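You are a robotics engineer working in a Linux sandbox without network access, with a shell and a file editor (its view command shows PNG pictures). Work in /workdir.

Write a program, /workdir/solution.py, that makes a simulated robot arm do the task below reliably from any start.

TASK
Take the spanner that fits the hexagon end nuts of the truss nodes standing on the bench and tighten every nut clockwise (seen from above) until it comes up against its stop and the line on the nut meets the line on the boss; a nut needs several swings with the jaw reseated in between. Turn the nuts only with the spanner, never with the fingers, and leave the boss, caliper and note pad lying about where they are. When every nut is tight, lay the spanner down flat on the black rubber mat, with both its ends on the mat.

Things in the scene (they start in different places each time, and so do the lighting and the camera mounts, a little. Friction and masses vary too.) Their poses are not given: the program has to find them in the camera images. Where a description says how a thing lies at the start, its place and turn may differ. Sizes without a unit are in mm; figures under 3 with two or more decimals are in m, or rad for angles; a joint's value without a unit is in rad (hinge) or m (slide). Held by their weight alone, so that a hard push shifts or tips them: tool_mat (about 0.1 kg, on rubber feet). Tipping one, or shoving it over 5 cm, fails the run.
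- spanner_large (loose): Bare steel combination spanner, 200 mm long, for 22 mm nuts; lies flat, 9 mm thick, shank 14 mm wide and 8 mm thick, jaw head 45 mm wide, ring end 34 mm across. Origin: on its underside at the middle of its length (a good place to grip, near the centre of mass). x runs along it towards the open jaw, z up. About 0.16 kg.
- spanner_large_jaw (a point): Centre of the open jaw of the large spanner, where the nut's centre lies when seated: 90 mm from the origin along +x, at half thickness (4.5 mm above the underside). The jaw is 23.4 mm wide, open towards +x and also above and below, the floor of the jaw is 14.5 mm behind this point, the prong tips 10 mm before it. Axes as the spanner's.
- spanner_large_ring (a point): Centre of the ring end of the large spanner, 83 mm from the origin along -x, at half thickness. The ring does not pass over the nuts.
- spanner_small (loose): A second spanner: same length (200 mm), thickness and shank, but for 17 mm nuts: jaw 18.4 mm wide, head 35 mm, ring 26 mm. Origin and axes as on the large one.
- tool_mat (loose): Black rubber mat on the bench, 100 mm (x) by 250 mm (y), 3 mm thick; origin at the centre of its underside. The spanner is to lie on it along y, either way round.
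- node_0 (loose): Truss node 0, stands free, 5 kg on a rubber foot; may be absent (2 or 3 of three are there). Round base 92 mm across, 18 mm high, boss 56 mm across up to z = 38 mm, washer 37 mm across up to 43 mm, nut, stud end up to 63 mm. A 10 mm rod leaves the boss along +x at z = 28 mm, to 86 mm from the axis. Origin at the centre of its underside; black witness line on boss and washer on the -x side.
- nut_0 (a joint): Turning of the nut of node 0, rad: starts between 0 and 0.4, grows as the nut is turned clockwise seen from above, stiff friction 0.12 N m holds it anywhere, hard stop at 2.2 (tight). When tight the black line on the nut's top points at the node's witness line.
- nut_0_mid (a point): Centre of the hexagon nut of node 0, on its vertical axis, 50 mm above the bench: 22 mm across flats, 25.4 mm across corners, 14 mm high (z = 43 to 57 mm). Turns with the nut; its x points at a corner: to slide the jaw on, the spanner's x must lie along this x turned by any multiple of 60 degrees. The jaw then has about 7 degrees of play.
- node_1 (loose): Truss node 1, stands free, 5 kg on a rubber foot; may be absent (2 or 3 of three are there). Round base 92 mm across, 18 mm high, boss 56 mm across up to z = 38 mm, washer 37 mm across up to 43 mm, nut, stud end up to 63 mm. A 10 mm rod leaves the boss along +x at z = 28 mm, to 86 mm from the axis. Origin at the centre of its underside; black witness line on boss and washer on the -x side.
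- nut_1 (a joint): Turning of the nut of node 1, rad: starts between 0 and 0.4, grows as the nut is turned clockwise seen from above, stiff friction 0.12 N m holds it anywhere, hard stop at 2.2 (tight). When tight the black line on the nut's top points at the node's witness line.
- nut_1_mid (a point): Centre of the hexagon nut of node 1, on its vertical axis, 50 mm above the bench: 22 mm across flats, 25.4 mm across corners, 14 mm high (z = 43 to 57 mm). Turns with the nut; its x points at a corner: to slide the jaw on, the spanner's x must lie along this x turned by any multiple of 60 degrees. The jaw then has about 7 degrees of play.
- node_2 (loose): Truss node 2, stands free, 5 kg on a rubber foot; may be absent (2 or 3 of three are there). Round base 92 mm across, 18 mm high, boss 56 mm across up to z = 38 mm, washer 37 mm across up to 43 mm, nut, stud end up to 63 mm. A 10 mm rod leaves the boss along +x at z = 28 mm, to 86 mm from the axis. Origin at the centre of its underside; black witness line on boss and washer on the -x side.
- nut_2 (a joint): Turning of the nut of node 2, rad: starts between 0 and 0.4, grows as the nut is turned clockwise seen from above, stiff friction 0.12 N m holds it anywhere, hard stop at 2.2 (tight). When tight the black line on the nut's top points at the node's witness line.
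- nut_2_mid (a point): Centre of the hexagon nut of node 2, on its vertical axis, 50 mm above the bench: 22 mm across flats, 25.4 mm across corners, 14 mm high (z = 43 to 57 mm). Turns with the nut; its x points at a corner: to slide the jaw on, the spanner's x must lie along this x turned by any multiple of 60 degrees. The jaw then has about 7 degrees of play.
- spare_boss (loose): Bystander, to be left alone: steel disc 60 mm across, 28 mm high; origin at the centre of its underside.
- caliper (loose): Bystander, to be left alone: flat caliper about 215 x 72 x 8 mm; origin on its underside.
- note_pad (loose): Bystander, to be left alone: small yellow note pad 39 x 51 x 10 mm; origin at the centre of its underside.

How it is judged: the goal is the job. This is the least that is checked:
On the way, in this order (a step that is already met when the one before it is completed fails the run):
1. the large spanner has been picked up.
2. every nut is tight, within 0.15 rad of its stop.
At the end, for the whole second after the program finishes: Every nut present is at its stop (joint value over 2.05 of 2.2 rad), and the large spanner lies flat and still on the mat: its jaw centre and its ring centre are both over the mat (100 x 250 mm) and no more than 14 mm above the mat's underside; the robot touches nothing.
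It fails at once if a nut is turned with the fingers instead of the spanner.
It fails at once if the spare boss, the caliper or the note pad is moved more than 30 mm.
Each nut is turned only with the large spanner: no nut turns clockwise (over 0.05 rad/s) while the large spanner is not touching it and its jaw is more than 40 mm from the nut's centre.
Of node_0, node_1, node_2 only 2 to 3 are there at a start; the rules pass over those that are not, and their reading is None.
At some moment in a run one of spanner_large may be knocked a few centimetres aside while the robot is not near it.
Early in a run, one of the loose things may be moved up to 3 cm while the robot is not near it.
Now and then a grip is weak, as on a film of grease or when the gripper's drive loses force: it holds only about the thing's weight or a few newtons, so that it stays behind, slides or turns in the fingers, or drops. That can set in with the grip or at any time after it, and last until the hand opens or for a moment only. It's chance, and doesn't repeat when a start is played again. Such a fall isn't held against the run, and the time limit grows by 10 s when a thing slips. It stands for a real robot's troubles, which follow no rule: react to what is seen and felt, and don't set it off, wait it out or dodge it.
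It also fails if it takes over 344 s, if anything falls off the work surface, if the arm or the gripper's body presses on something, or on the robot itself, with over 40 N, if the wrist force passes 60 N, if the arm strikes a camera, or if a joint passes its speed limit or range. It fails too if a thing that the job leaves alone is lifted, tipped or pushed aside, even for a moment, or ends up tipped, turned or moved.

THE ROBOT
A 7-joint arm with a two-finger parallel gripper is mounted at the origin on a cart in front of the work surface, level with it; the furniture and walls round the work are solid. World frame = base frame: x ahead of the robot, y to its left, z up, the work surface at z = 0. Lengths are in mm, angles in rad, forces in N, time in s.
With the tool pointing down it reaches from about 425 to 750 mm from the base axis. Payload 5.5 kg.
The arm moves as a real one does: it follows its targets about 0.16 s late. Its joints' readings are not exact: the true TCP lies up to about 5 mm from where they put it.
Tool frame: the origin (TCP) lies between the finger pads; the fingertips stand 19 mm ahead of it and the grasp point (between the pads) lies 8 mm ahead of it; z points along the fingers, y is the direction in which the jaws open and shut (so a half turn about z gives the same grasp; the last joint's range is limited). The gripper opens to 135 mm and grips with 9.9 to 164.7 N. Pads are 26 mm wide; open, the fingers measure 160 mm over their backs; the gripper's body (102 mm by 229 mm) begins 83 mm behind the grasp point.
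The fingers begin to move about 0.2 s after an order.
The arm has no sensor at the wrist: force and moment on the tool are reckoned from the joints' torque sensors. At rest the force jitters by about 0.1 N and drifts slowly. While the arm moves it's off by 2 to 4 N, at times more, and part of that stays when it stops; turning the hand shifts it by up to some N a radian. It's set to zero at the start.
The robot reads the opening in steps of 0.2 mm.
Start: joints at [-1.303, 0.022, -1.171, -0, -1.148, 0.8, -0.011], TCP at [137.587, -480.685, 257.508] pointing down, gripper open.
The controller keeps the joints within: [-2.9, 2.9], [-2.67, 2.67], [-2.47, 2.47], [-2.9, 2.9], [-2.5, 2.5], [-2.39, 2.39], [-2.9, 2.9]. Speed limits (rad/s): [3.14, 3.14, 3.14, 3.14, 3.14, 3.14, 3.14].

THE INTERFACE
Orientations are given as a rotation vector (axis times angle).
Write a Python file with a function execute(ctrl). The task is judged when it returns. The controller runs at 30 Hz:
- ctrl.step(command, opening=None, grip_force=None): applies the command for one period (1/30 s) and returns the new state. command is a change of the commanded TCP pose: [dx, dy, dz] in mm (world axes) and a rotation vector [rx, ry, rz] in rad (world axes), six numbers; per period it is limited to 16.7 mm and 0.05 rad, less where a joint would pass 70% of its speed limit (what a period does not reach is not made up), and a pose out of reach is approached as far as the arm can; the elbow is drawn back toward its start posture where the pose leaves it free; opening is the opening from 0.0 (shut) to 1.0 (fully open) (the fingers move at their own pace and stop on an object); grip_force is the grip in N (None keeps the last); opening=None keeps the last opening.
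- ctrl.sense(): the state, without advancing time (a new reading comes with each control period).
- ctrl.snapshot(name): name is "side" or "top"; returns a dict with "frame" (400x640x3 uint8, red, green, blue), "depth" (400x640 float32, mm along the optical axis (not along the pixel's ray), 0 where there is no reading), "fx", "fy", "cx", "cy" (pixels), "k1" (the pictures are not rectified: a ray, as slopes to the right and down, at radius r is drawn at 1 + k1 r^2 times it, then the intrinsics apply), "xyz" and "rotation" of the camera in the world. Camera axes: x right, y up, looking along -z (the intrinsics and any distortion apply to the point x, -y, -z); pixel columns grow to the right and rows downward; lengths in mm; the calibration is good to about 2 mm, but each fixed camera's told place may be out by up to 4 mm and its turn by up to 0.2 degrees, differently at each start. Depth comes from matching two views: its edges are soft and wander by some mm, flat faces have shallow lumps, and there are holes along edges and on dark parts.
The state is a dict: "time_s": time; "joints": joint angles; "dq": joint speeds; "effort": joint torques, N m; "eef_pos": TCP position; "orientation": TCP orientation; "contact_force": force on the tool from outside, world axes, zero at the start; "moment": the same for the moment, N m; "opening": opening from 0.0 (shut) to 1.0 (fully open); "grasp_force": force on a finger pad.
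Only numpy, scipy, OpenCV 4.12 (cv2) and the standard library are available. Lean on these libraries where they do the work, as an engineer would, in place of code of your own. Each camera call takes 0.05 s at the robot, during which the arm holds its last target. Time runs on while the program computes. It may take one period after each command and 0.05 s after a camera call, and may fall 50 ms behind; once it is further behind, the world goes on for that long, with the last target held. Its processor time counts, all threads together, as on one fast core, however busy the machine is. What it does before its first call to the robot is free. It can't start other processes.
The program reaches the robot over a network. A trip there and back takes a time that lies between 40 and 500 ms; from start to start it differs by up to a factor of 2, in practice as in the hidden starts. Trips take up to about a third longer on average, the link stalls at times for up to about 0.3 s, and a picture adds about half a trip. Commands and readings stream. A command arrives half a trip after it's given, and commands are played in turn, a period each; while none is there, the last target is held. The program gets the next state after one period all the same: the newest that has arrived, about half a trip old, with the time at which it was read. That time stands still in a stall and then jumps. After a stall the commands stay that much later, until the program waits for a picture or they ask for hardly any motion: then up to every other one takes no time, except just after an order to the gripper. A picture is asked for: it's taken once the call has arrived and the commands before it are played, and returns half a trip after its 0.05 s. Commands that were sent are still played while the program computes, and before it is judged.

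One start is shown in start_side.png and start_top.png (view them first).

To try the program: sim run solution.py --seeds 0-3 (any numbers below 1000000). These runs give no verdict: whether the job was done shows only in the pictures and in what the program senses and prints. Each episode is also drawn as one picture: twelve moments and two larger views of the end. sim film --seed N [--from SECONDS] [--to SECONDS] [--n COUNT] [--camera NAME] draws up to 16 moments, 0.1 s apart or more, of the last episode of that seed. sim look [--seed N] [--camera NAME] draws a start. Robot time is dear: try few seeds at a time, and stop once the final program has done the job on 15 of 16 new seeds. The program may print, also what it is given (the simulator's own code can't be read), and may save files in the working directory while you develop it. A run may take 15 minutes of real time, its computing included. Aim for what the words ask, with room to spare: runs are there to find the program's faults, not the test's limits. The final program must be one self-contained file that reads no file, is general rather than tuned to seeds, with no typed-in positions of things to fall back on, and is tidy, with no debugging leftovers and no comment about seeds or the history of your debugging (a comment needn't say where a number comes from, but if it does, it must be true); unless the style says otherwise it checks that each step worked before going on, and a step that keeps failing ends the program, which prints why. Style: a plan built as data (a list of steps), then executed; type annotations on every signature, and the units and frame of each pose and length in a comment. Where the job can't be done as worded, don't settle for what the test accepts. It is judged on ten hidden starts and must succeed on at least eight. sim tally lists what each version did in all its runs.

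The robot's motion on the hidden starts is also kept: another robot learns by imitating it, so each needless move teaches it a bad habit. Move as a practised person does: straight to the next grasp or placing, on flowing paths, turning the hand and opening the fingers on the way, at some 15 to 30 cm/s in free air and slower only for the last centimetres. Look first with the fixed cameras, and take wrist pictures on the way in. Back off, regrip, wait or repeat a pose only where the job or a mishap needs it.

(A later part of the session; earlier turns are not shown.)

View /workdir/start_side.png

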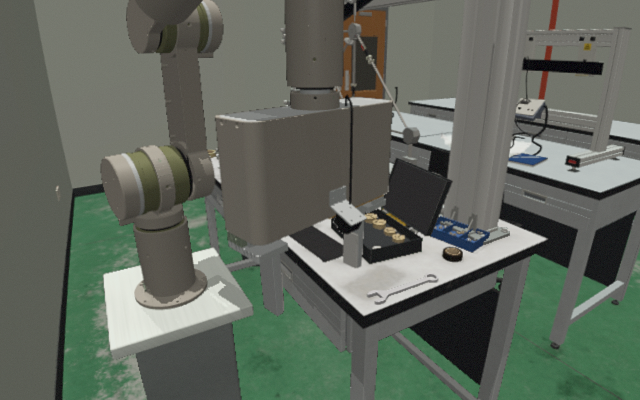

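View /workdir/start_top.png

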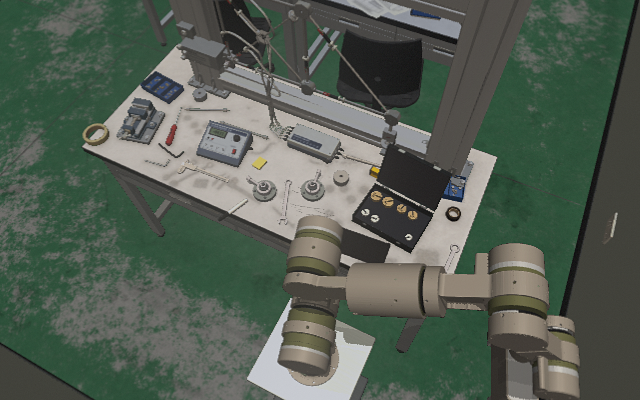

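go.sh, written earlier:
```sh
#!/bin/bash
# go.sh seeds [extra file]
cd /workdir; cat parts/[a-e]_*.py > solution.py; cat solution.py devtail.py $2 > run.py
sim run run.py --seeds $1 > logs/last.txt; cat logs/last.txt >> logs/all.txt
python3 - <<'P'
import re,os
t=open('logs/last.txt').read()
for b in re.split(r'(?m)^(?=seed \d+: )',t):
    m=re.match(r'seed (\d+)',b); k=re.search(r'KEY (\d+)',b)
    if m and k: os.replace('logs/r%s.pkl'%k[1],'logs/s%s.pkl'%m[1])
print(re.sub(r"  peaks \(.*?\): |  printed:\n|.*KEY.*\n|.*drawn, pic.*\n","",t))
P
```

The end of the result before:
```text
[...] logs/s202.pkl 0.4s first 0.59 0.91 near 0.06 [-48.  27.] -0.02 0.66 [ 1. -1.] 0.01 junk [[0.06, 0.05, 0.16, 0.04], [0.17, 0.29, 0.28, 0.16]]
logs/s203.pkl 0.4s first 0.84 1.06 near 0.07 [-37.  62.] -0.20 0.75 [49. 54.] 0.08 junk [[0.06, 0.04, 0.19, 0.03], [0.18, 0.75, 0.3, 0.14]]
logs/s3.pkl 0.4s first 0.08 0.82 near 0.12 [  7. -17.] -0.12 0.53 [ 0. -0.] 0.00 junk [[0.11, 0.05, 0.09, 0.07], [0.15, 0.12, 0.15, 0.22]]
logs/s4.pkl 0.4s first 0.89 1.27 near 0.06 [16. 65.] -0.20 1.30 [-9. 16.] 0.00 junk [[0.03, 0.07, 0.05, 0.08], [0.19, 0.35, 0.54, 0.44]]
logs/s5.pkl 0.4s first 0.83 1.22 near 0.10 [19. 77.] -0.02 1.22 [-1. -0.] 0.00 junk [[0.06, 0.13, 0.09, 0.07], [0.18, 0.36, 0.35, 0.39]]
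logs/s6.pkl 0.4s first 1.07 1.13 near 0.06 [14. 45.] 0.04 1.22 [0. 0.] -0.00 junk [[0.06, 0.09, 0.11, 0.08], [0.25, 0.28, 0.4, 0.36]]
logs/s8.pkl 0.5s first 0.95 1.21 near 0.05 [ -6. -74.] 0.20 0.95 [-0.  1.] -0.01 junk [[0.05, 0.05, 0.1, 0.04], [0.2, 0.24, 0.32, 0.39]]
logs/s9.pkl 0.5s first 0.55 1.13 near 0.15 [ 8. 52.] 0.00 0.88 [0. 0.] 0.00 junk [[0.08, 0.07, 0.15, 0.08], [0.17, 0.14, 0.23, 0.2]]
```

```bash
cd /workdir && cat > /tmp/e14.py <<'P'
from ed import sub
import re
s=open('parts/b_vision.py').read(); s=re.sub(r'(?m)^.*DBG.*\n','',s).replace('"wrap")))\n\ndef','"wrap")))\n\n\ndef'); open('parts/b_vision.py','w').write(s)
sub('b_vision.py',
'''    return float(headings[best] + (headings[1] - headings[0]) * summit(evidence.take([best - 1, best, best + 1], mode="wrap")))
''','''    between = summit(evidence.take([best - 1, best, best + 1], mode="wrap"))
    return float(headings[best] + between * (headings[1] - headings[0]))
''',
'''    largeness: float  # how many times better its edges match the large spanner's than the small one's
''','''    edges: float  # how well its edges alone match, summed over the cameras
    largeness: float  # how many times better they match the large spanner's than the small one's
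''','joint(poses), large / (small','joint(poses), large, large / (small',
"  # share of the picture's detail there that the shape explains","  # how much of the picture's detail there the shape explains")
sub('e_job.py',
'''        both = [*pairs, sighting.per_view]
        weights = [min(t.score, s.score) ** 4 + 1e-9 for t, s in both]
        self.parallax = np.average([s.xy - t.xy for t, s in both], 0, weights)
''','''        weights = [min(t.score, s.score) ** 4 + 1e-9 for t, s in pairs]
        self.parallax = np.average([s.xy - t.xy for t, s in pairs], 0, weights)
''',
'old.xy) > 5:','old.xy) > 7:',
'sighting.score > 0.8:','sighting.edges > 0.9:',
'(55, 55), 0.05, 4)','(70, 70), 0.05, 5)','found.score > 0.36 and','found.score > 0.48 and','self.sure or found.score > 0.45','self.sure or found.score > 0.62',
'spanner.score < 0.36 and','spanner.score < 0.5 and',
'            arm.grip = GRIP\n','            arm.grip = GRIP * max(1 - self.along / JAW, 1) ** 2  # a longer lever twists it more in the fingers\n',
'not -10 < endwise_travel(trace) < 5','not -13 < endwise_travel(trace) < 8')
P
PYTHONPATH=. python3 /tmp/e14.py; cat parts/[a-e]_*.py > solution.py; awk 'length>120' solution.py; python3 -m pyflakes solution.py; sed -n '/^class View/,/^def find_fallen/p' solution.py; OMP_NUM_THREADS=1 python3 - <<'P'
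import subprocess
s=open('t10.py').read().replace("print('   %.1fs'%(time.process_time()-t0))","p=j.spanner; print('   %.1fs'%(time.process_time()-t0), p and (p.xy.round(),round(np.degrees(p.heading)),p.z,round(p.slope,2),round(p.score,2)))")
open('t10.py','w').write(s)
print(subprocess.run('python3 t10.py a3:1 a5:1 a5:2 a8:1 a7:1 b5:1 b6:1 b8:1 c5:1 c9:1 c10:1',shell=True,capture_output=True,text=True).stdout)
P
```

```text
class View:
    """One camera picture, with the world points of its pixels."""

    def __init__(self, shot: dict[str, Any]) -> None:
        self.shot = shot
        self.eye = np.asarray(shot["xyz"], float)  # mm, world
        self.axes = Rotation.from_rotvec(shot["rotation"]).as_matrix()
        self.grey = cv2.cvtColor(shot["frame"], cv2.COLOR_RGB2GRAY).astype(np.float32)
        depth = shot["depth"]
        rows, cols = np.indices(depth.shape, dtype=np.float32)
        drawn = np.stack([(cols - shot["cx"]) / shot["fx"], (shot["cy"] - rows) / shot["fy"]], -1)
        slope = drawn
        for _ in range(3):
            slope = drawn / (1 + shot["k1"] * (slope ** 2).sum(-1, keepdims=True))
        rays = np.dstack([slope, -np.ones_like(depth)]) @ self.axes.T
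        # The depth is off by a share that is found from the bench, which lies at z = 0.
        raw = self.eye + rays * depth[..., None]
        bench = self.bench = (depth > 0) & on_bench(raw[..., :2]) & (np.abs(raw[..., 2]) < 30) & (self.grey > 90)
        scale = self.eye[2] / (self.eye[2] - np.median(raw[bench, 2])) if bench.any() else 1.0
        self.white = float(np.percentile(self.grey[bench], 70)) if bench.any() else 255.0
        nearest = ndimage.distance_transform_edt(depth == 0, return_distances=False, return_indices=True)
        self.depth = depth[tuple(nearest)]  # mm, holes filled
        self.points = self.eye + rays * (scale * self.depth[..., None])  # mm, world
        self.height = self.points[..., 2].astype(np.float32)
        self.arm = cv2.dilate((self.height > 250).astype(np.uint8), None, iterations=3)
        self.low = np.where(self.arm, 0, cv2.medianBlur(self.height, 3))  # mm, heights without the arm

    def pixels(self, points: Array) -> Array:
        """Picture coordinates (column, row) of world points (mm)."""
        local = (points - self.eye) @ self.axes
        slope = local[..., :2] / -local[..., 2:] * (1, -1)
        slope *= 1 + self.shot["k1"] * (slope ** 2).sum(-1, keepdims=True)
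        return (slope * (self.shot["fx"], self.shot["fy"]) + (self.shot["cx"], self.shot["cy"])).astype(np.float32)

    def probe(self, image: Array, points: Array) -> Array:
        """An image's values where world points (mm) appear; not a number where the arm is in the way."""
        where = self.pixels(points.reshape(1, -1, 3))
        values, hidden = (cv2.remap(layer, where, None, cv2.INTER_LINEAR) for layer in (image, self.arm))
        return np.where(hidden, np.nan, values).reshape(points.shape[:-1])

    def rectify(self, image: Array, pose: Pose, z: float, half: tuple[int, int]) -> Array:
        """The image laid on the level plane at height z (mm): cells of CELL mm, columns along the pose's x."""
        cells = np.stack(np.meshgrid(np.arange(-half[0], half[0] + 1), np.arange(-half[1], half[1] + 1)), -1)
        xy = pose.xy + turned(CELL * cells, pose.heading)
        where = self.pixels(np.dstack([xy, np.full(xy.shape[:2], z)]))
        return cv2.remap(image, where, None, cv2.INTER_LINEAR)

    def detail(self, ceiling: float, thin: bool = False) -> Array:
        """Fine relative contrast, blank on things higher than the ceiling (mm).

        With `thin`, only narrow dark marks count, so that the borders of shadows and black things drop out.
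        """
        log = np.log(self.grey + 15)
        usable = self.height < ceiling
        if thin:
            log -= cv2.morphologyEx(log, cv2.MORPH_CLOSE, cv2.getStructuringElement(cv2.MORPH_ELLIPSE, (7, 7)))
            dark = (self.grey < 0.36 * self.white).astype(np.uint8)
            black = cv2.morphologyEx(dark, cv2.MORPH_OPEN, np.ones((3, 3), np.uint8))
            usable = ndimage.binary_erosion(usable & (self.height > -25) & (black == 0), iterations=1)
        else:
            usable &= self.grey > 0.27 * self.white
        return 0.25 * np.tanh(high_pass(log, usable) / 0.25)

    def steel(self) -> Array:
        """Three pictures of flat steel things on the bench: thin edges, tint (which shadows spare) and relief."""
        log = np.log(self.shot["frame"].astype(np.float32) + 15)
        tint = cv2.GaussianBlur(log - log.mean(-1, keepdims=True), (0, 0), 1.15)
        tint = np.clip(128 + 1000 * (tint - np.median(tint[self.bench], 0)), 0, 255).astype(np.uint8)
        odd = np.linalg.norm(tint - cv2.medianBlur(tint, 35).astype(np.float32), axis=-1)
        usable = (np.abs(self.height) < 30) & (self.grey > 0.4 * self.white)
        relief = cv2.GaussianBlur(np.clip(self.height, -15, 18), (0, 0), 0.7)
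        return np.array([self.detail(30, thin=True), high_pass(-0.3 * np.tanh(odd / 11), usable, SOFT[1]),
                         high_pass(-0.04 * relief, usable, SOFT[1])])

    def covered(self, shape: tuple[Prism, ...], pose: Pose, grow: int = 0) -> Array:
        """The pixels that a level shape's outline covers, grown (or shrunk) by some pixels."""
        mask = np.zeros(self.grey.shape, np.uint8)
        for z in (shape[0].bottom, shape[0].top):
            outline = np.insert(pose.xy + turned(shape[0].outlines[0], pose.heading), 2, z, -1)
            cv2.fillPoly(mask, [np.round(self.pixels(outline)).astype(np.int32)], 1)
        return (cv2.dilate if grow > 0 else cv2.erode)(mask, None, iterations=abs(grow)) > 0

    def changes(self, before: View, gone: Pose, mats: tuple[Pose, Pose]) -> Array:
        """As `detail`, for a picture that is dark wherever this one differs from an earlier one of the same camera.

        Allows for the spanner's place in the earlier picture (`gone`) and for the mat's places then and now.
        """
        old = cv2.inpaint(before.shot["frame"], before.covered(LARGE, gone, 3).astype(np.uint8), 3, cv2.INPAINT_TELEA)
        old = old * np.median((self.grey + 1) / (before.grey + 1))
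        usable = (self.height < 100) & (before.height < 100)
        on_mat = self.covered(MAT, mats[1], -2) & usable
        if on_mat.any():
            old[on_mat] = np.median(self.shot["frame"][on_mat], 0)
        usable &= on_mat | ~(self.covered(MAT, mats[0], 2) | self.covered(MAT, mats[1], 2))
        change = np.abs(self.shot["frame"] - old).max(-1)
        return high_pass(-0.3 * np.clip((change - 6) / 22, 0, 1), usable)


TOP, SIDE = 0, 1  # the cameras, in the order used wherever there is something per camera
CELL = 1.5  # mm, cell size of rectified pictures
SHARP, SOFT = (0.6, 2.5), (1.3, 4.0)  # px: a detail picture's own blur, and the blur taken off as background
WORK_AREA = np.array([(330.0, -400.0), (770.0, 640.0)])  # mm, world corners of the bench part within reach


def high_pass(image: Array, usable: Array, blur: float = SHARP[1]) -> Array:
    """An image less its local mean over `blur` px, and zero outside the usable pixels."""
    weight = cv2.erode(usable.astype(np.float32), np.ones((3, 3), np.uint8))
    mean = cv2.GaussianBlur(image * weight, (0, 0), blur) / (cv2.GaussianBlur(weight, (0, 0), blur) + 1e-6)
    return ((image - mean) * weight).astype(np.float32)


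def on_bench(xy: Array) -> Array:
    """Which world points (mm) lie in the work area."""
    return ((xy > WORK_AREA[0]) & (xy < WORK_AREA[1])).all(-1)


def templates(view: View, shape: tuple[Prism, ...], pose: Pose, z: float, half: tuple[int, int]) -> Iterator[Array]:
    """What each kind of face of a shape would add to `View.rectify`, (faces, rows, columns): sharp, then soft."""
    eye = turned(view.eye[:2] - pose.xy, -pose.heading)  # mm, object frame
    sub = 3
    labels = np.zeros(((2 * half[1] + 1) * sub, (2 * half[0] + 1) * sub), np.uint8)

    def drawn(outline: Array, height: float) -> Array:
        seen = eye + (outline - eye) * (view.eye[2] - z) / (view.eye[2] - pose.z - height - pose.slope * outline[:, :1])
        return np.round(16 * ((seen / CELL + half) * sub + (sub - 1) / 2)).astype(np.int32)

    for prism in shape:
        for outline in prism.outlines:
            low, high = drawn(outline, prism.bottom), drawn(outline, prism.top)
            for quad in np.stack([low, np.roll(low, 1, 0), np.roll(high, 1, 0), high], 1):
                cv2.fillConvexPoly(labels, quad, 2 * prism.paint + 1, shift=4)
        cv2.fillPoly(labels, [drawn(o, prism.top) for o in prism.outlines], 2 * prism.paint + 2, shift=4)
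    faces = [2 * paint + k for paint in sorted({prism.paint for prism in shape}) for k in (1, 2)]
    size = (2 * half[0] + 1, 2 * half[1] + 1)
    cover = np.array([cv2.resize((labels == f).astype(np.float32), size, interpolation=cv2.INTER_AREA) for f in faces])

    steps = pose.xy + turned(CELL * np.array([(0, 0), (1, 0), (0, 1)]), pose.heading)
    corner = view.pixels(np.c_[steps, np.full(3, z)])
    offsets = np.stack(np.meshgrid(*[np.arange(-20, 21)] * 2), -1) @ (corner[1:] - corner[0])
    for blurs in (SHARP, SOFT):
        fine, coarse = (np.exp(-0.5 * (offsets ** 2).sum(-1) / s ** 2) for s in blurs)
        kernel = (fine / fine.sum() - coarse / coarse.sum()).astype(np.float32)
        yield np.array([cv2.filter2D(c, -1, kernel, borderType=cv2.BORDER_CONSTANT) for c in cover])


def summit(values: Array) -> float:
    """Place of the top of a parabola through three neighbouring values, from the middle one."""
    bend = values[0] - 2 * values[1] + values[2] if len(values) == 3 else 0.0
    return float(np.clip((values[0] - values[2]) / (2 * bend), -1, 1)) if bend < 0 else 0.0


def slide(view: View, detail: Array, shape: tuple[Prism, ...], pose: Pose, reach: tuple[float, float]) -> Pose:
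    """The best match of a shape within reach (mm, along and across) of a pose, at that pose's heading.

    `detail` is a sharp picture from the view, or a stack of one sharp and some soft ones.
    """
    top = max(prism.top for prism in shape)
    z = pose.z + top / 2
    lean = np.abs(turned(view.eye[:2] - pose.xy, -pose.heading)) / (view.eye[2] - z) * (top / 2 + 100 * abs(pose.slope))
    extent = np.abs(np.vstack([prism.outlines[0] for prism in shape])).max(0) + lean + 10
    half = tuple(int(n) for n in extent / CELL)
    margin = tuple(int(np.ceil(r / CELL)) for r in reach)
    shares = []
    layers = detail.reshape(-1, *view.grey.shape)
    for group, faces in zip(filter(len, (layers[:1], layers[1:])), templates(view, shape, pose, z, half)):
        near = cv2.dilate((np.abs(faces).max(0) > 0.12).astype(np.float32), np.ones((5, 5), np.uint8))
        flat = (faces * near).reshape(len(faces), -1)
        power, mix = np.linalg.eigh(flat @ flat.T)
        basis = ((mix / np.sqrt(power + 0.5)).T @ flat).reshape(faces.shape).astype(np.float32)
        for layer in group:
            picture = view.rectify(layer, pose, z, (half[0] + margin[0], half[1] + margin[1]))
            explained = sum(cv2.matchTemplate(picture, b, cv2.TM_CCORR) ** 2 for b in basis)
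            present = cv2.matchTemplate(picture ** 2, near, cv2.TM_CCORR) + 0.02 ** 2 * near.sum()
            sides_dark = cv2.matchTemplate(picture, faces[0] * near, cv2.TM_CCORR) < 0
            shares.append(explained / present * sides_dark)
    score = np.linalg.norm(shares, axis=0)
    row, col = np.unravel_index(np.argmax(score), score.shape)
    shift = (col + summit(score[row, col - 1:col + 2]) - margin[0],
             row + summit(score[row - 1:row + 2, col]) - margin[1])
    return replace(pose, xy=pose.xy + turned(CELL * np.array(shift), pose.heading), score=float(score[row, col]))


def fit(view: View, detail: Array, shape: tuple[Prism, ...], pose: Pose, reach: tuple[float, float],
        step: float, count: int) -> Pose:
    """As `slide`, but also trying `count` headings, `step` rad apart, to either side."""
    tries = [slide(view, detail, shape, replace(pose, heading=pose.heading + k * step), reach)
             for k in range(-count, count + 1)]
    scores = np.array([t.score for t in tries])
    best = int(np.argmax(scores))
    return replace(tries[best], heading=tries[best].heading + step * summit(scores[best - 1:best + 2]))


def standing_out(view: View, xy: Array) -> float:
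    """How far (mm) a slim tower of a node's height at a place (mm, world) rises above what is beside it."""
    ray = xy - view.eye[:2]
    aside = 36 * turned(ray / np.linalg.norm(ray), np.pi / 2)
    probes = np.array([(*xy, 35), (*xy, 50), (*(xy + aside), 52), (*(xy - aside), 52)])
    boss, nut, *beside = view.probe(view.low, probes)
    return float(np.minimum(boss, nut) - np.nanmax([0, *beside]) - 3 * np.maximum(nut - 60, 0))


def find_nodes(views: tuple[View, ...]) -> list[tuple[Pose, ...]]:
    """The truss nodes, a pose per camera, headed along their rods: slim towers in depth that look like a node."""
    details = [view.detail(100) for view in views]
    towers = []
    for view in views:
        smooth = cv2.GaussianBlur(np.clip(view.low, -20, 90), (0, 0), 2)
        peaks = (smooth == cv2.dilate(smooth, np.ones((11, 11)))) & (smooth > 30) & (smooth < 75)
        towers += [(standing_out(view, xy), xy) for xy in view.points[peaks & on_bench(view.points[..., :2]), :2]]
    nodes: list[tuple[Pose, ...]] = []
    for _, xy in sorted((tower for tower in towers if tower[0] > 5), key=lambda tower: -tower[0]):
        if any(np.linalg.norm(xy - node[TOP].xy) < 60 for node in nodes):
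            continue
        bodies = [slide(view, detail, NODE_BODY, Pose(xy, 0.0), (26, 26)) for view, detail in zip(views, details)]
        rises = [rise for view, body in zip(views, bodies) if np.isfinite(rise := standing_out(view, body.xy))]
        if (rises and min(rises) > 5 and np.mean(rises) > 15 and sum(body.score for body in bodies) > 0.42
                and (len(rises) == 1 or np.linalg.norm(bodies[TOP].xy - bodies[SIDE].xy) < 28)):
            heading = find_rod(views, bodies)
            nodes.append(tuple(slide(view, detail, NODE, replace(body, heading=heading), (3, 3))
                               for view, detail, body in zip(views, details, bodies)))
    return nodes


def find_rod(views: tuple[View, ...], bodies: list[Pose]) -> float:
    """Heading (rad, world) of a node's rod: a ridge in depth, light over the base, and midway between two bolts."""
    headings = np.linspace(-np.pi, np.pi, 120, endpoint=False)
    spokes = np.insert(unit(headings).T, 2, 0, -1)
    logs = [np.log(view.grey + 15) for view in views]

    def above_flanks(camera: int, image: Array, radii: tuple[float, float], flank: float) -> Array:
        """An image along each spoke, between two radii (mm), less what is `flank` mm to either side of it."""
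        view, hub = views[camera], np.r_[bodies[camera].xy, 28]
        line = hub + np.linspace(*radii, 8)[:, None, None] * spokes
        across = np.cross(spokes, hub - view.eye)
        across *= flank / np.linalg.norm(across, axis=-1, keepdims=True)
        return view.probe(image, line) - view.probe(image, np.array([line + across, line - across]))

    def bolts(camera: int) -> Array:
        """How dark the base is where each heading would put the four bolts."""
        ring = np.insert(bodies[camera].xy + 37 * unit(headings + np.pi / 4).T, 2, 19, -1)
        shade = views[camera].probe(logs[camera], ring)
        spots = np.clip(np.nan_to_num((np.roll(shade, 4) + np.roll(shade, -4)) / 2 - shade), -0.15, 0.15)
        return np.tile(spots.reshape(4, -1).sum(0), 4)

    top_ridge, side_ridge = (above_flanks(k, np.minimum(views[k].low, 36), (55, 82), 16) for k in (TOP, SIDE))
    cues = (np.nan_to_num(0.25 * top_ridge, nan=1.5) + np.nan_to_num(0.06 * side_ridge)
            + np.nan_to_num(6 * above_flanks(TOP, logs[TOP], (31, 45), 7), nan=0.5)
            + np.nan_to_num(10 * np.abs(above_flanks(TOP, logs[TOP], (48, 80), 5.5)), nan=1.5))
    evidence = cues.mean((0, 1)) + 2.7 * (bolts(TOP) + bolts(SIDE))
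    best = int(np.argmax(evidence))
    between = summit(evidence.take([best - 1, best, best + 1], mode="wrap"))
    return float(headings[best] + between * (headings[1] - headings[0]))


def find_mat(view: View) -> Pose | None:
    """The mat, headed along its long side: a flat black rectangle of its size."""
    centre = Pose(WORK_AREA.mean(0), 0.0)
    half = ((WORK_AREA[1] - WORK_AREA[0]) / 2 / CELL).astype(int)
    found = []
    for level in (0.3, 0.42, 0.55):
        black = (view.grey < level * view.white) & (view.height < 14)
        mask = (view.rectify(black.astype(np.float32), centre, 3, tuple(half)) > 0.5).astype(np.uint8)
        mask = cv2.morphologyEx(mask, cv2.MORPH_CLOSE, np.ones((3, 3), np.uint8))
        mask = cv2.morphologyEx(mask, cv2.MORPH_OPEN, np.ones((31, 31), np.uint8))
        for contour in cv2.findContours(mask, cv2.RETR_EXTERNAL, cv2.CHAIN_APPROX_SIMPLE)[0]:
            middle, sides, degrees = cv2.minAreaRect(contour)
            misfit = np.abs(np.sort(sides) * CELL - (100, 250)).max()
            if misfit < 25:
                heading = np.radians(degrees) + (np.pi / 2 if sides[1] > sides[0] else 0)
                found.append(Pose(centre.xy + CELL * (np.array(middle) - half), heading, score=-misfit))
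    return max(found, key=lambda p: p.score, default=None)


def both_ways(pose: Pose) -> tuple[Pose, Pose]:
    """A pose, and the same one turned end for end."""
    return pose, replace(pose, heading=pose.heading + np.pi)


def distinct(poses: Iterable[Pose], apart: tuple[float, float]) -> list[Pose]:
    """The poses that are not parallel to an earlier one and within a distance (mm, along and across) of it."""
    kept: list[Pose] = []
    for pose in poses:
        if not any((np.abs(turned(pose.xy - p.xy, -p.heading)) < apart).all()
                   and abs(wrap(pose.heading - p.heading, np.pi)) < 0.06 for p in kept):
            kept.append(pose)
    return kept


def find_bars(view: View, detail: Array, allowed: Array, count: int) -> list[Pose]:
    """Long straight streaks among the allowed pixels, the clearest first: places where a spanner may lie."""
    centre = Pose(WORK_AREA.mean(0), 0.0)
    half = ((WORK_AREA[1] - WORK_AREA[0]) / 2 / CELL).astype(int)
    plan = view.rectify(np.clip(detail, -0.08, 0.08), centre, 5, tuple(half))[::2, ::2]
    open_bench = cv2.blur(view.rectify(allowed.astype(np.float32), centre, 5, tuple(half))[::2, ::2], (17, 17)) > 0.8
    size = int(np.hypot(*plan.shape))
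    headings = np.arange(0, 180, 3)
    energies = []
    for degrees in headings:
        turn = cv2.getRotationMatrix2D(tuple(half / 2), float(degrees), 1)
        turn[:, 2] += size / 2 - half / 2
        level = cv2.warpAffine(plan, turn, (size, size))
        straight = cv2.GaussianBlur(cv2.blur(level, (39, 1)) ** 2, (1, 11), 0, sigmaY=2.5)
        energy = straight / (cv2.blur(level ** 2, (39, 11)) + 1.5e-3)
        energies.append(cv2.warpAffine(energy, turn, plan.shape[::-1], flags=cv2.WARP_INVERSE_MAP))
    stack = np.array(energies)
    best = stack.max(0) * open_bench
    bars: list[Pose] = []
    peaks = np.argwhere((best == ndimage.maximum_filter(best, 9)) & (best > 0.05))
    for row, col in peaks[np.argsort(-best[tuple(peaks.T)])]:
        k = int(np.argmax(stack[:, row, col]))
        heading = np.radians(headings[k] + 3 * summit(stack[:, row, col].take([k - 1, k, k + 1], mode="wrap")))
        xy = centre.xy + CELL * (2 * np.array([col, row]) - half)
        if not any((np.abs(turned(xy - bar.xy, -bar.heading)) < (45, 12)).all() for bar in bars):
            bars.append(Pose(xy, float(heading)))
    return bars[:count]


@dataclass(frozen=True)
class Sighting:
    """Something on the bench that looks like a spanner."""
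    per_view: tuple[Pose, ...]  # where each camera puts it, if it is the large one
    score: float  # of both cameras together
    edges: float  # how well its edges alone match, summed over the cameras
    largeness: float  # how many times better they match the large spanner's than the small one's


def find_spanners(views: tuple[View, ...], count: int) -> Iterator[Sighting]:
    """Up to `count` things on the bench that look most like the large spanner, the likeliest first."""
    details = [view.steel() for view in views]
    rough = []
    for view, detail in zip(views, details):
        open_bench = (view.grey > 0.4 * view.white) & (np.abs(view.height) < 22)
        for bar in distinct((bar for layer in detail for bar in find_bars(view, layer, open_bench, count)), (25, 8)):
            worse, better = sorted((slide(view, detail, LARGE, end, (55, 18)) for end in both_ways(bar)),
                                   key=lambda p: p.score)
            rough.append(replace(better, score=2 * better.score - worse.score))  # a mere line fits both ways round

    def joint(poses: Iterable[Pose]) -> float:
        return float(np.linalg.norm([p.score for p in poses]))

    for place in distinct(sorted(rough, key=lambda p: -p.score), (45, 20))[:count]:
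        poses = max(([fit(v, d, LARGE, end, (22, 18), 0.025, 2) for v, d in zip(views, details)]
                     for end in both_ways(place)), key=joint)
        large = sum(slide(v, d[0], LARGE, p, (4, 3)).score for v, d, p in zip(views, details, poses))
        small = max(sum(fit(v, d[0], SMALL, p, (30, 10), 0.025, 1).score for v, d, p in zip(views, details, ends))
                    for ends in zip(*map(both_ways, poses)))
        yield Sighting(tuple(poses), joint(poses), large, large / (small + 0.01))


def find_large_spanner(views: tuple[View, ...], count: int = 8) -> Sighting | None:
    """The spanner lying on the bare bench that is clearly the large one, among `count` candidates."""
    large = []
    for sighting in find_spanners(views, count):
        if sighting.score > 0.75 and sighting.largeness > 1.2:
            return sighting
        if sighting.score > 0.6 and sighting.largeness > 1.08:
            large.append(sighting)
    return max(large, key=lambda s: s.score * (s.largeness - 1), default=None)


def find_fallen_spanner(views: tuple[View, ...], changes: list[Array], last: Pose, parallax: Array,
a3:1 released [486. 141.  83.] 13
   8.2s (array([483., 125.]), 18, 22.0, 0.24, 0.22)
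a5:1 released [418.  34.  24.] 90
   7.0s (array([457.,  29.]), 94, 0.0, 0.0, 0.21)
a5:2 released [441. 388.  86.] 41
   7.0s (array([428., 379.]), 38, 10.5, 0.12, 0.27)
a8:1 released [550. 302.  83.] 78
   7.5s (array([551., 284.]), 82, 22.0, 0.24, 0.29)
a7:1 released [428.  44.  20.] -92
   6.9s (array([399.,  59.]), -88, 0.0, 0.0, 0.29)
b5:1 released [525. 369.  83.] 101
   7.7s (array([531., 365.]), 101, 44.0, 0.0, 0.28)
b6:1 released [542. 198.  84.] 64
   7.3s (array([541., 208.]), 58, 22.0, 0.24, 0.28)
b8:1 released [551. 308.  82.] 78
   7.5s (array([552., 289.]), 81, 22.0, 0.24, 0.32)
c5:1 released [449. 396.  83.] 41
   7.3s (array([475., 377.]), 64, 22.0, 0.24, 0.37)
c9:1 released [584. 217.  83.] -33
   7.9s (array([583., 215.]), -25, 22.0, 0.24, 0.34)
c10:1 released [470. 434.  83.] 72
   8.3s (array([471., 437.]), 70, 22.0, 0.24, 0.45)
```

```bash
cd /workdir && ./go.sh 441,303,417,428 | grep -v travel; python3 - <<'P'
s=open('nuts.py').read()
print(s.count('pairs'))
P
python3 nuts.py 441 303 417 428
```

View /workdir/pics/a.png

```text
seed 441: ran (86.08 s, 13.24 s of it while the program computed)
{'wrist_N': 26.48, 'joint_speed': 0.42}
    1.4 s, survey the bench: done
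    10.2 s, pick up the large spanner: a finger landed on something beside the spanner
       24.8-35.6 grasp gz 18.4 al 0 at [ 496. -255.   18.] h -174
    35.6 s, pick up the large spanner: done
    36.1 s, tighten nut 1 of 2: the grip gave way (17 N at 13.8 mm)
       36.6-37.2 grasp gz 18.4 al 0 at [ 496. -255.   18.] h -174
       41.2-44.6 seat h -27 resid [11.  -0.1]
       46.4-46.6 seat h -55 resid [ 2.9 -6. ]
       44.6-46.7 swing to -56 L 85.4>77.1 dC [-8.  4.]
       48.8-50.9 seat h 14 resid [2.1 0.2]
       50.9-53.3 swing to -56 L 77.1>76.1 dC [-2.3  0.1]
       55.5-57.9 seat h 14 resid [1.4 0. ]
       57.9-59.9 swing to -42 L 76.1>75.4 dC [-1.7 -0.3]
    60.8 s, tighten nut 1 of 2: done
       63.2-65.5 seat h 18 resid [ 0.6 -0. ]
       65.5-67.8 swing to -49 L 75.4>75.4 dC [-1.2 -0.4]
       69.8-71.8 seat h 21 resid [1.4 0. ]
       71.8-74.6 swing to -57 L 75.4>75.3 dC [-1.5 -0.6]
    75.4 s, tighten nut 2 of 2: done
    81.5 s, lay the spanner on the mat: done
    END 81.5 offset [ 0.2 -0.4] parallax [-1.9 -1.8]
seed 303: ran (125.37 s, 5.96 s of it while the program computed)
{'wrist_N': 27.14, 'joint_speed': 0.42}
    1.4 s, survey the bench: done
       7.9-13.1 grasp gz 18.3 al 0 at [430. 280.  18.] h 83
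    13.1 s, pick up the large spanner: done
       15.8-19.0 seat h 107 resid [-8.7  2.6]
       20.7-22.4 seat h 79 resid [11.7  5.4]
    22.4 s: the nut met the right prong; reseating
       24.2-31.7 seat h 107 resid [-23.1   0.6]
       33.4-33.7 seat h 79 resid [-3.1  1.9]
    35.9 s, tighten nut 1 of 3: the jaw did not stay on the nut
       42.6-46.4 grasp gz 18.3 al 0 at [436.  46.  21.] h 86
       50.0-55.2 seat h 107 resid [4.6 4.9]
       56.9-57.3 seat h 79 resid [ 1.4 -0. ]
       55.2-59.4 swing to 40 L 85.4>84.6 dC [ 0.2 -2. ]
       61.5-64.0 seat h 110 resid [1.9 0.4]
       64.0-66.8 swing to 32 L 84.6>84.4 dC [ 0.8 -1.4]
       69.7-72.4 seat h 53 resid [-0.2 -0.4]
       72.4-75.2 swing to -28 L 84.4>84.6 dC [-1.  -0.5]
    76.1 s, tighten nut 1 of 3: done
       79.1-81.8 seat h -10 resid [2.3 0. ]
       81.8-83.2 swing to -46 L 84.6>83.6 dC [-1.8  0.1]
       85.2-87.7 seat h 24 resid [1.9 0.1]
       87.7-90.3 swing to -46 L 83.6>84.6 dC [-0.2  0. ]
       92.6-95.2 seat h 24 resid [ 1.1 -0.5]
       95.2-97.0 swing to -25 L 84.6>84.4 dC [-1.  -0.5]
    97.8 s, tighten nut 2 of 3: done
       100.7-103.5 seat h 60 resid [1.2 0.7]
       103.5-106.0 swing to -11 L 84.4>84.3 dC [-0.  -1.3]
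       108.2-110.8 seat h 59 resid [ 0.8 -0. ]
       110.8-113.4 swing to -15 L 84.3>84.5 dC [-0.5 -0.7]
    114.3 s, tighten nut 3 of 3: done
    120.4 s, lay the spanner on the mat: done
    END 120.4 offset [-4.8  0.4] parallax [-6.6  7. ]
seed 417: ran (66.62 s, 11.67 s of it while the program computed)
{'wrist_N': 23.39, 'joint_speed': 0.47}
    1.5 s, survey the bench: done
       14.9-19.9 grasp gz 18.2 al 0 at [ 396. -198.   18.] h 91
    19.9 s, pick up the large spanner: done
       23.6-26.8 seat h 26 resid [-2.9 -0.9]
       28.5-29.0 seat h -3 resid [-1.6  1.9]
       26.8-31.2 swing to -45 L 85.4>83.2 dC [-2.5 -1.8]
       33.5-35.6 seat h 25 resid [ 0.4 -1.6]
       35.6-38.4 swing to -50 L 83.2>84.2 dC [-0.4 -0.2]
    39.3 s, tighten nut 1 of 2: done
       42.6-45.4 seat h 66 resid [1.6 0.4]
       45.4-47.9 swing to -5 L 84.2>84.2 dC [-0.1 -1.3]
       50.0-52.4 seat h 65 resid [ 1.  -0.5]
       52.4-55.0 swing to -9 L 84.2>84.0 dC [-0.2 -1.3]
    55.8 s, tighten nut 2 of 2: done
    61.8 s, lay the spanner on the mat: done
    END 61.8 offset [-3.2 -5.6] parallax [4.1 0.4]
seed 428: ran (75.61 s, 5.11 s of it while the program computed)
{'wrist_N': 21.1, 'joint_speed': 0.44}
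    1.4 s, survey the bench: done
       7.6-12.2 grasp gz 18.3 al 0 at [ 420. -190.   18.] h 85
    12.2 s, pick up the large spanner: done
       15.2-18.4 seat h 50 resid [2.4 2.5]
       20.0-20.3 seat h 21 resid [2.3 3.4]
       18.4-22.5 swing to -21 L 85.4>91.7 dC [3.8 3.7]
       24.7-26.8 seat h 49 resid [ 1.1 -0.2]
       26.8-29.4 swing to -26 L 91.7>91.7 dC [-0.5 -0.8]
    30.3 s, tighten nut 1 of 3: done
       32.6-34.9 seat h 6 resid [ 0.6 -0.9]
       34.9-36.7 swing to -41 L 91.7>92.2 dC [-0.3 -0.6]
       38.9-40.9 seat h 29 resid [1.9 0.1]
       40.9-43.4 swing to -41 L 92.2>92.5 dC [-0.6 -1.2]
       45.4-47.4 seat h 29 resid [1.6 0.7]
       47.4-48.9 swing to -9 L 92.5>91.5 dC [-1.6 -1.4]
    49.7 s, tighten nut 2 of 3: done
       52.2-54.8 seat h 44 resid [1.6 0.2]
       54.8-57.3 swing to -26 L 91.5>91.7 dC [-0.7 -0.3]
       59.5-62.1 seat h 44 resid [ 1.  -0.4]
       62.1-64.7 swing to -31 L 91.7>91.8 dC [-0.9 -0.7]
    65.5 s, tighten nut 3 of 3: done
    71.0 s, lay the spanner on the mat: done
    END 71.0 offset [5.1 6.1] parallax [ 4.1 -4.8]
4 run

2
```

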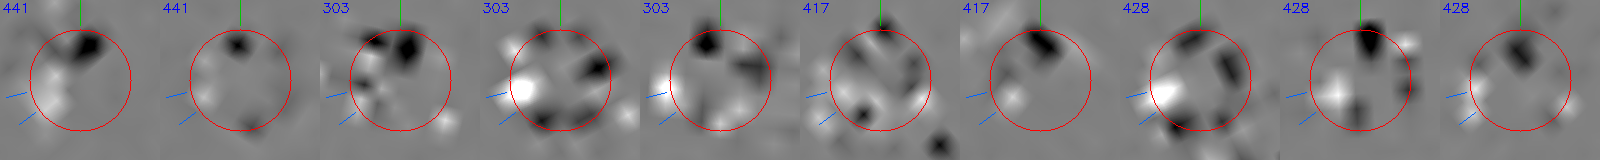

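```bash
cd /workdir && cat > nuts2.py <<'P'
from t18 import *
cols=[]
for s in sys.argv[1:]:
    log,pics,nodes=pickle.load(open('logs/s%s.pkl'%s,'rb'))
    L=[p for p in pics if p[2]=='go_to_lookout']; A=[View(p[3]) for p in L[:2]]; B=[View(p[3]) for p in L[-2:]]
    for n in find_nodes(A):
        col=[]
        for k in (0,1):
          for P in (A,B):
            v=P[k]; X,Y=np.meshgrid(np.arange(24,-24,-.3),np.arange(24,-24,-.3),indexing='ij'); w=n[k].xy+turned(np.dstack([X,Y]),n[k].heading+np.pi)
            im=cv2.remap(v.grey,v.pixels(np.dstack([w,X*0+57])),None,cv2.INTER_CUBIC); im=cv2.cvtColor(np.clip((im/v.white-.3)*330,0,255).astype('u1'),cv2.COLOR_GRAY2BGR)
            cv2.line(im,(80,0),(80,30),(0,200,0)); cv2.putText(im,s,(2,12),0,.45,(255,0,0)); col.append(im)
        cols.append(np.vstack(col))
cv2.imwrite('pics/b.png',np.hstack(cols))
P
OMP_NUM_THREADS=1 python3 nuts2.py 441 303 417 428; cat > t31.py <<'P'
from t18 import *
log,pics,nodes=pickle.load(open('logs/s441.pkl','rb')); out=[]
P=[View(p[3]) for p in pics[:2]]; p0=find_large_spanner(P).per_view[1]
for name,t,who,shot in pics[:9]:
    if name!='side': continue
    v=View(shot); d=v.steel(); f=fit(v,d,LARGE,p0,(40,40),.04,3); print(t,who,f.xy.round(),round(f.score,2),[ (lambda g:(g.xy.round().tolist(),round(g.score,2)))(fit(v,d*(np.arange(3)==k)[:,None,None].astype('f4'),LARGE,p0,(40,40),.04,3)) for k in range(3)])
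    im=cv2.resize(v.shot['frame'][...,::-1].copy(),None,fx=6,fy=6,interpolation=cv2.INTER_CUBIC)
    px=v.pixels(np.insert(f.xy+turned(LARGE[0].outlines[0],f.heading),2,9,-1)); cv2.polylines(im,[np.round((px+.5)*6-.5).astype(np.int32)],True,(0,0,255),1)
    out.append(cv2.getRectSubPix(im,(800,350),tuple(map(float,v.pixels(np.r_[p0.xy,0][None])[0]*6))))
cv2.imwrite('pics/a.png',np.vstack([np.hstack(out[:2]),np.hstack(out[2:4])]))
P
OMP_NUM_THREADS=1 python3 t31.py
```

View /workdir/pics/b.png

View /workdir/pics/a.png

```text
1.825 go_to_lookout [ 488. -273.] 0.87 [([489.0, -276.0], 0.27), ([495.0, -267.0], 0.4), ([488.0, -273.0], 0.76)]
7.475 close_in [ 500. -255.] 0.42 [([500.0, -258.0], 0.19), ([503.0, -258.0], 0.3), ([498.0, -253.0], 0.33)]
12.6 close_in [ 499. -253.] 0.56 [([500.0, -258.0], 0.19), ([502.0, -257.0], 0.28), ([497.0, -253.0], 0.54)]
15.7583 go_to_lookout [ 499. -255.] 0.81 [([501.0, -258.0], 0.28), ([500.0, -257.0], 0.43), ([498.0, -255.0], 0.71)]
```

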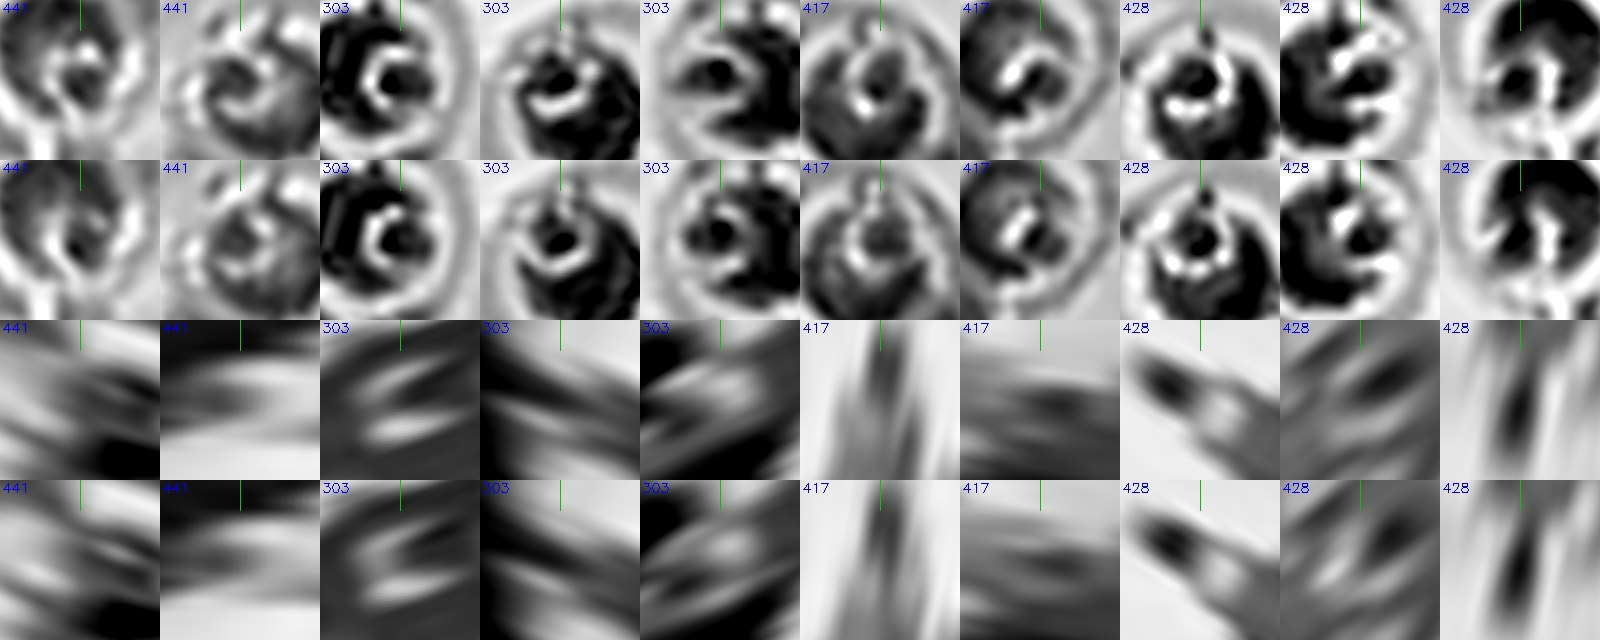

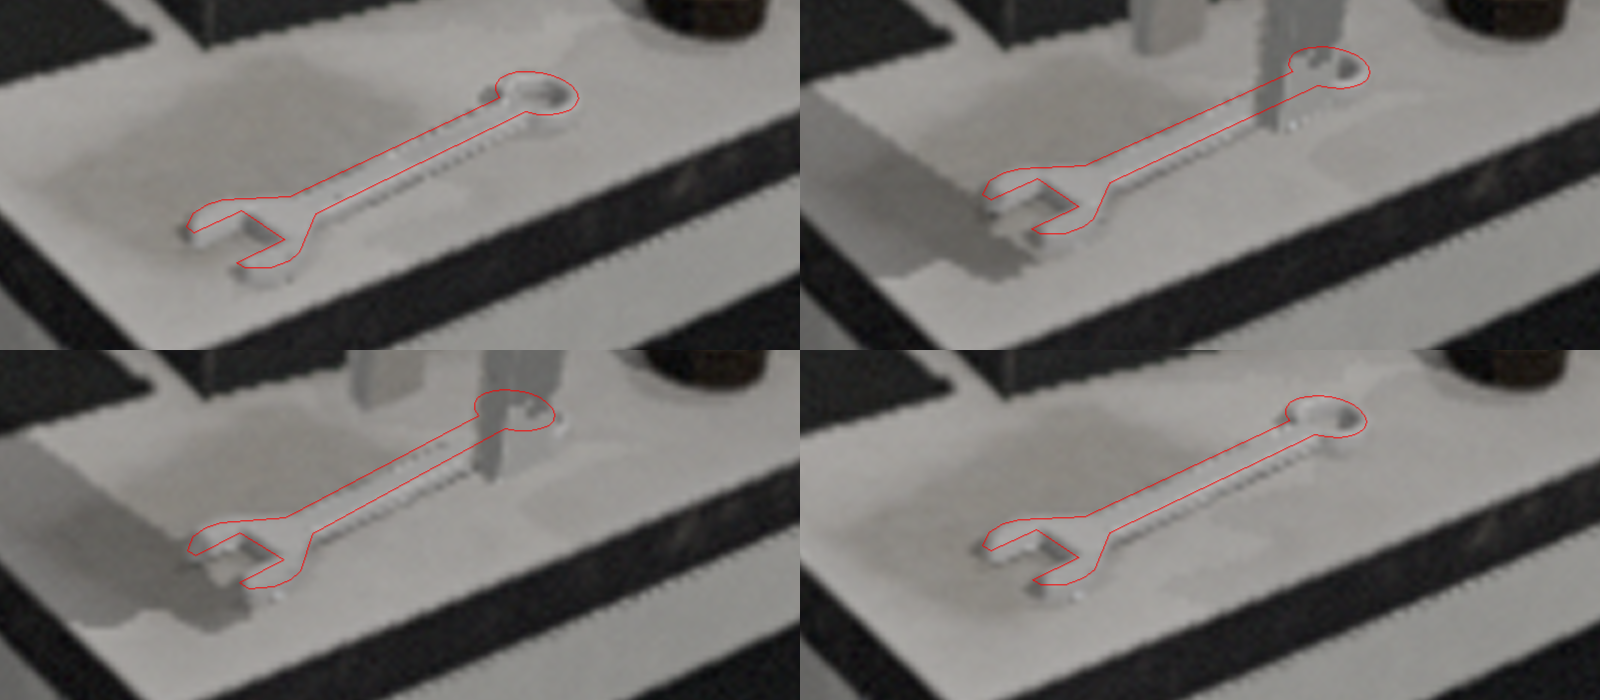

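```bash
cd /workdir && cat > /tmp/e15.py <<'P'
from ed import sub
sub('e_job.py',
('        if not self.gauged:\n            # Turned a little','        self.turn(centre, swing.end, rest)'),
'''        while not self.gauged:
            # Turned a little, a seated jaw bottoms at the same depth again; one that was not either slips further on
            # or, with its left prong on the nut, is pushed back.
            trial = max(arm.heading - TRIAL, swing.end)
            centre = self.seat(self.turn(centre, trial, rest), trial, rest)
            travel = endwise_travel(arm.readings[first:])
            if abs(travel) < 4.2:
                break
            self.on_nut.disturbed, first = True, len(arm.readings) - 1
            if travel < 0 or trial - swing.end < 0.4:
                raise OnProng(1 if travel < 0 else -1)
''',
'''                node.disturbed = True
                back''','''                back''',
'''        z = GRIP_Z + 115
        rise = [Leg(np.r_[arm.tcp[:2], z - 30], arm.heading, 170.0)] if arm.tcp[2] < z - 30 else []
        arm.glide(rise + arm.arc_to(spanner.xy + BESIDE, self.hand_heading(), max(arm.tcp[2], z - 30), z))
''','''        clear = GRIP_Z + 85
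        rise = [Leg(np.r_[arm.tcp[:2], clear], arm.heading, 170.0)] if arm.tcp[2] < clear else []
        arm.glide(rise + arm.arc_to(spanner.xy + BESIDE, self.hand_heading(), max(arm.tcp[2], clear), GRIP_Z + 150))
''','found.score > 0.48 and','found.score > 0.42 and')
P
PYTHONPATH=. python3 /tmp/e15.py; cat > x_more.py <<'P'
_ld=Job.lay_down
def lay_down(self):
    self.pick_up(); self.go_to_lookout()
    for n in self.nodes: n.tight=False; n.turn=NUT_STOP-FLAT; self.tighten(n)
    self.go_to_lookout()
Job.lay_down=lay_down; POST=False
P
./go.sh 303 x_more.py; (cat x_err.py; echo "ERR=(-10,11,9)") > x_e.py; ./go.sh 103 x_e.py; two=1 python3 nuts.py 303 103
```

View /workdir/pics/a.png

```text
seed 303: ran (117.27 s, 5.94 s of it while the program computed)
{'wrist_N': 24.08, 'joint_speed': 0.42}
    1.4 s, survey the bench: done
       8.1-13.5 grasp gz 18.3 al 0 at [430. 280.  18.] h 83
    13.5 s, pick up the large spanner: done
       16.2-21.4 seat h 107 resid [5.7 6.2]
       23.0-23.8 seat h 79 resid [2.7 1.2]
          travel -0.7
          travel -0.7
       21.4-25.9 swing to 40 L 85.4>84.2 dC [ 0.7 -1.9]
       28.1-30.5 seat h 110 resid [ 1. -0.]
          travel -2.4
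       30.5-33.2 swing to 32 L 84.2>83.8 dC [ 1.2 -1.5]
    34.0 s, tighten nut 1 of 3: done
       36.6-39.3 seat h -10 resid [ 1.5 -0.7]
          travel -2.2
       39.3-40.7 swing to -46 L 83.8>83.3 dC [-1.2  0.1]
       42.9-45.3 seat h 24 resid [ 1.4 -0.7]
          travel -2.9
       45.3-47.8 swing to -46 L 83.3>84.1 dC [-0.5 -0. ]
       50.1-52.9 seat h 24 resid [ 1.2 -0.2]
          travel -1.8
       52.9-54.7 swing to -25 L 84.1>83.8 dC [-0.9 -0.3]
    55.5 s, tighten nut 2 of 3: done
       58.5-61.2 seat h 60 resid [1.1 1. ]
          travel -1.7
       61.2-63.8 swing to -11 L 83.8>84.1 dC [ 0.3 -0.9]
       66.0-68.5 seat h 59 resid [0.9 0.3]
          travel -2.2
       68.5-71.1 swing to -15 L 84.1>83.4 dC [-0.6 -1.7]
    71.9 s, tighten nut 3 of 3: done
       80.2-83.1 seat h 65 resid [1.3 0.9]
          travel -4.9
       83.1-86.0 swing to -15 L 83.4>84.6 dC [ 0.2 -0.8]
       89.7-92.5 seat h 53 resid [ 0.5 -0.4]
          travel -0.7
       92.5-95.3 swing to -28 L 84.6>84.3 dC [-1.2 -0.8]
       99.2-101.8 seat h -5 resid [ 0.6 -0.2]
          travel -2.4
       101.8-103.4 swing to -48 L 84.3>83.3 dC [-1.7 -0.1]
       105.4-109.2 seat h 22 resid [-5.9 -0.6]
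          travel -3.3
       109.2-111.1 swing to -25 L 83.3>86.7 dC [2.2 1.9]
    115.1 s, lay the spanner on the mat: done
    END 115.1 offset [-8.8 -0.9] parallax [-6.6  7. ]
1 run

seed 103: ran (118.59 s, 5.91 s of it while the program computed)
{'wrist_N': 22.26, 'joint_speed': 0.52}
    1.6 s, survey the bench: done
       8.2-14.2 grasp gz 17.9 al 0 at [ 411. -180.   18.] h 84
    14.2 s, pick up the large spanner: done
       INJECT (-10, 11, 9)
    14.7 s, tighten nut 1 of 2: the grip gave way (7 N at 13.8 mm)
       15.2-15.9 grasp gz 18.3 al 0 at [ 411. -180.   18.] h 84
       19.4-22.6 seat h 36 resid [-11.    6.9]
       24.3-25.2 seat h 10 resid [ 6.1 -0.6]
          travel 8.0
    29.3 s, tighten nut 1 of 2: the jaw did not find the nut
       35.9-39.6 grasp gz 18.3 al -15 at [421.  78.  21.] h -93
    50.7 s, tighten nut 1 of 2: the jaw did not find the nut
       57.0-60.7 grasp gz 18.3 al 15 at [420.  79.  21.] h 88
       69.4-73.7 seat h 36 resid [-9.3  4.9]
       75.4-76.3 seat h 3 resid [ 6.  -0.7]
          travel 7.4
       77.9-80.3 seat h -26 resid [25.1 -2.5]
          travel 26.2
    80.3 s: the nut met the right prong; reseating
       83.2-91.3 seat h 36 resid [ -0.6 -10.2]
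       93.0-93.5 seat h 8 resid [0.5 0. ]
          travel 0.2
          travel -0.5
       91.3-95.8 swing to -35 L 60.7>63.1 dC [ 3.1 -0.3]
       97.9-100.1 seat h 35 resid [ 0.3 -0.5]
          travel -1.3
       100.1-102.8 swing to -40 L 63.1>64.2 dC [ 0.5 -0.2]
       106.6-109.3 seat h 41 resid [ 0.9 -0.2]
          travel -1.0
       109.3-112.2 swing to -40 L 64.2>65.0 dC [-0.3 -0.3]
    113.1 s, tighten nut 1 of 2: done
    END 113.1 offset [-1.5 -9. ] parallax [-2.9  6.1]
1 run
```

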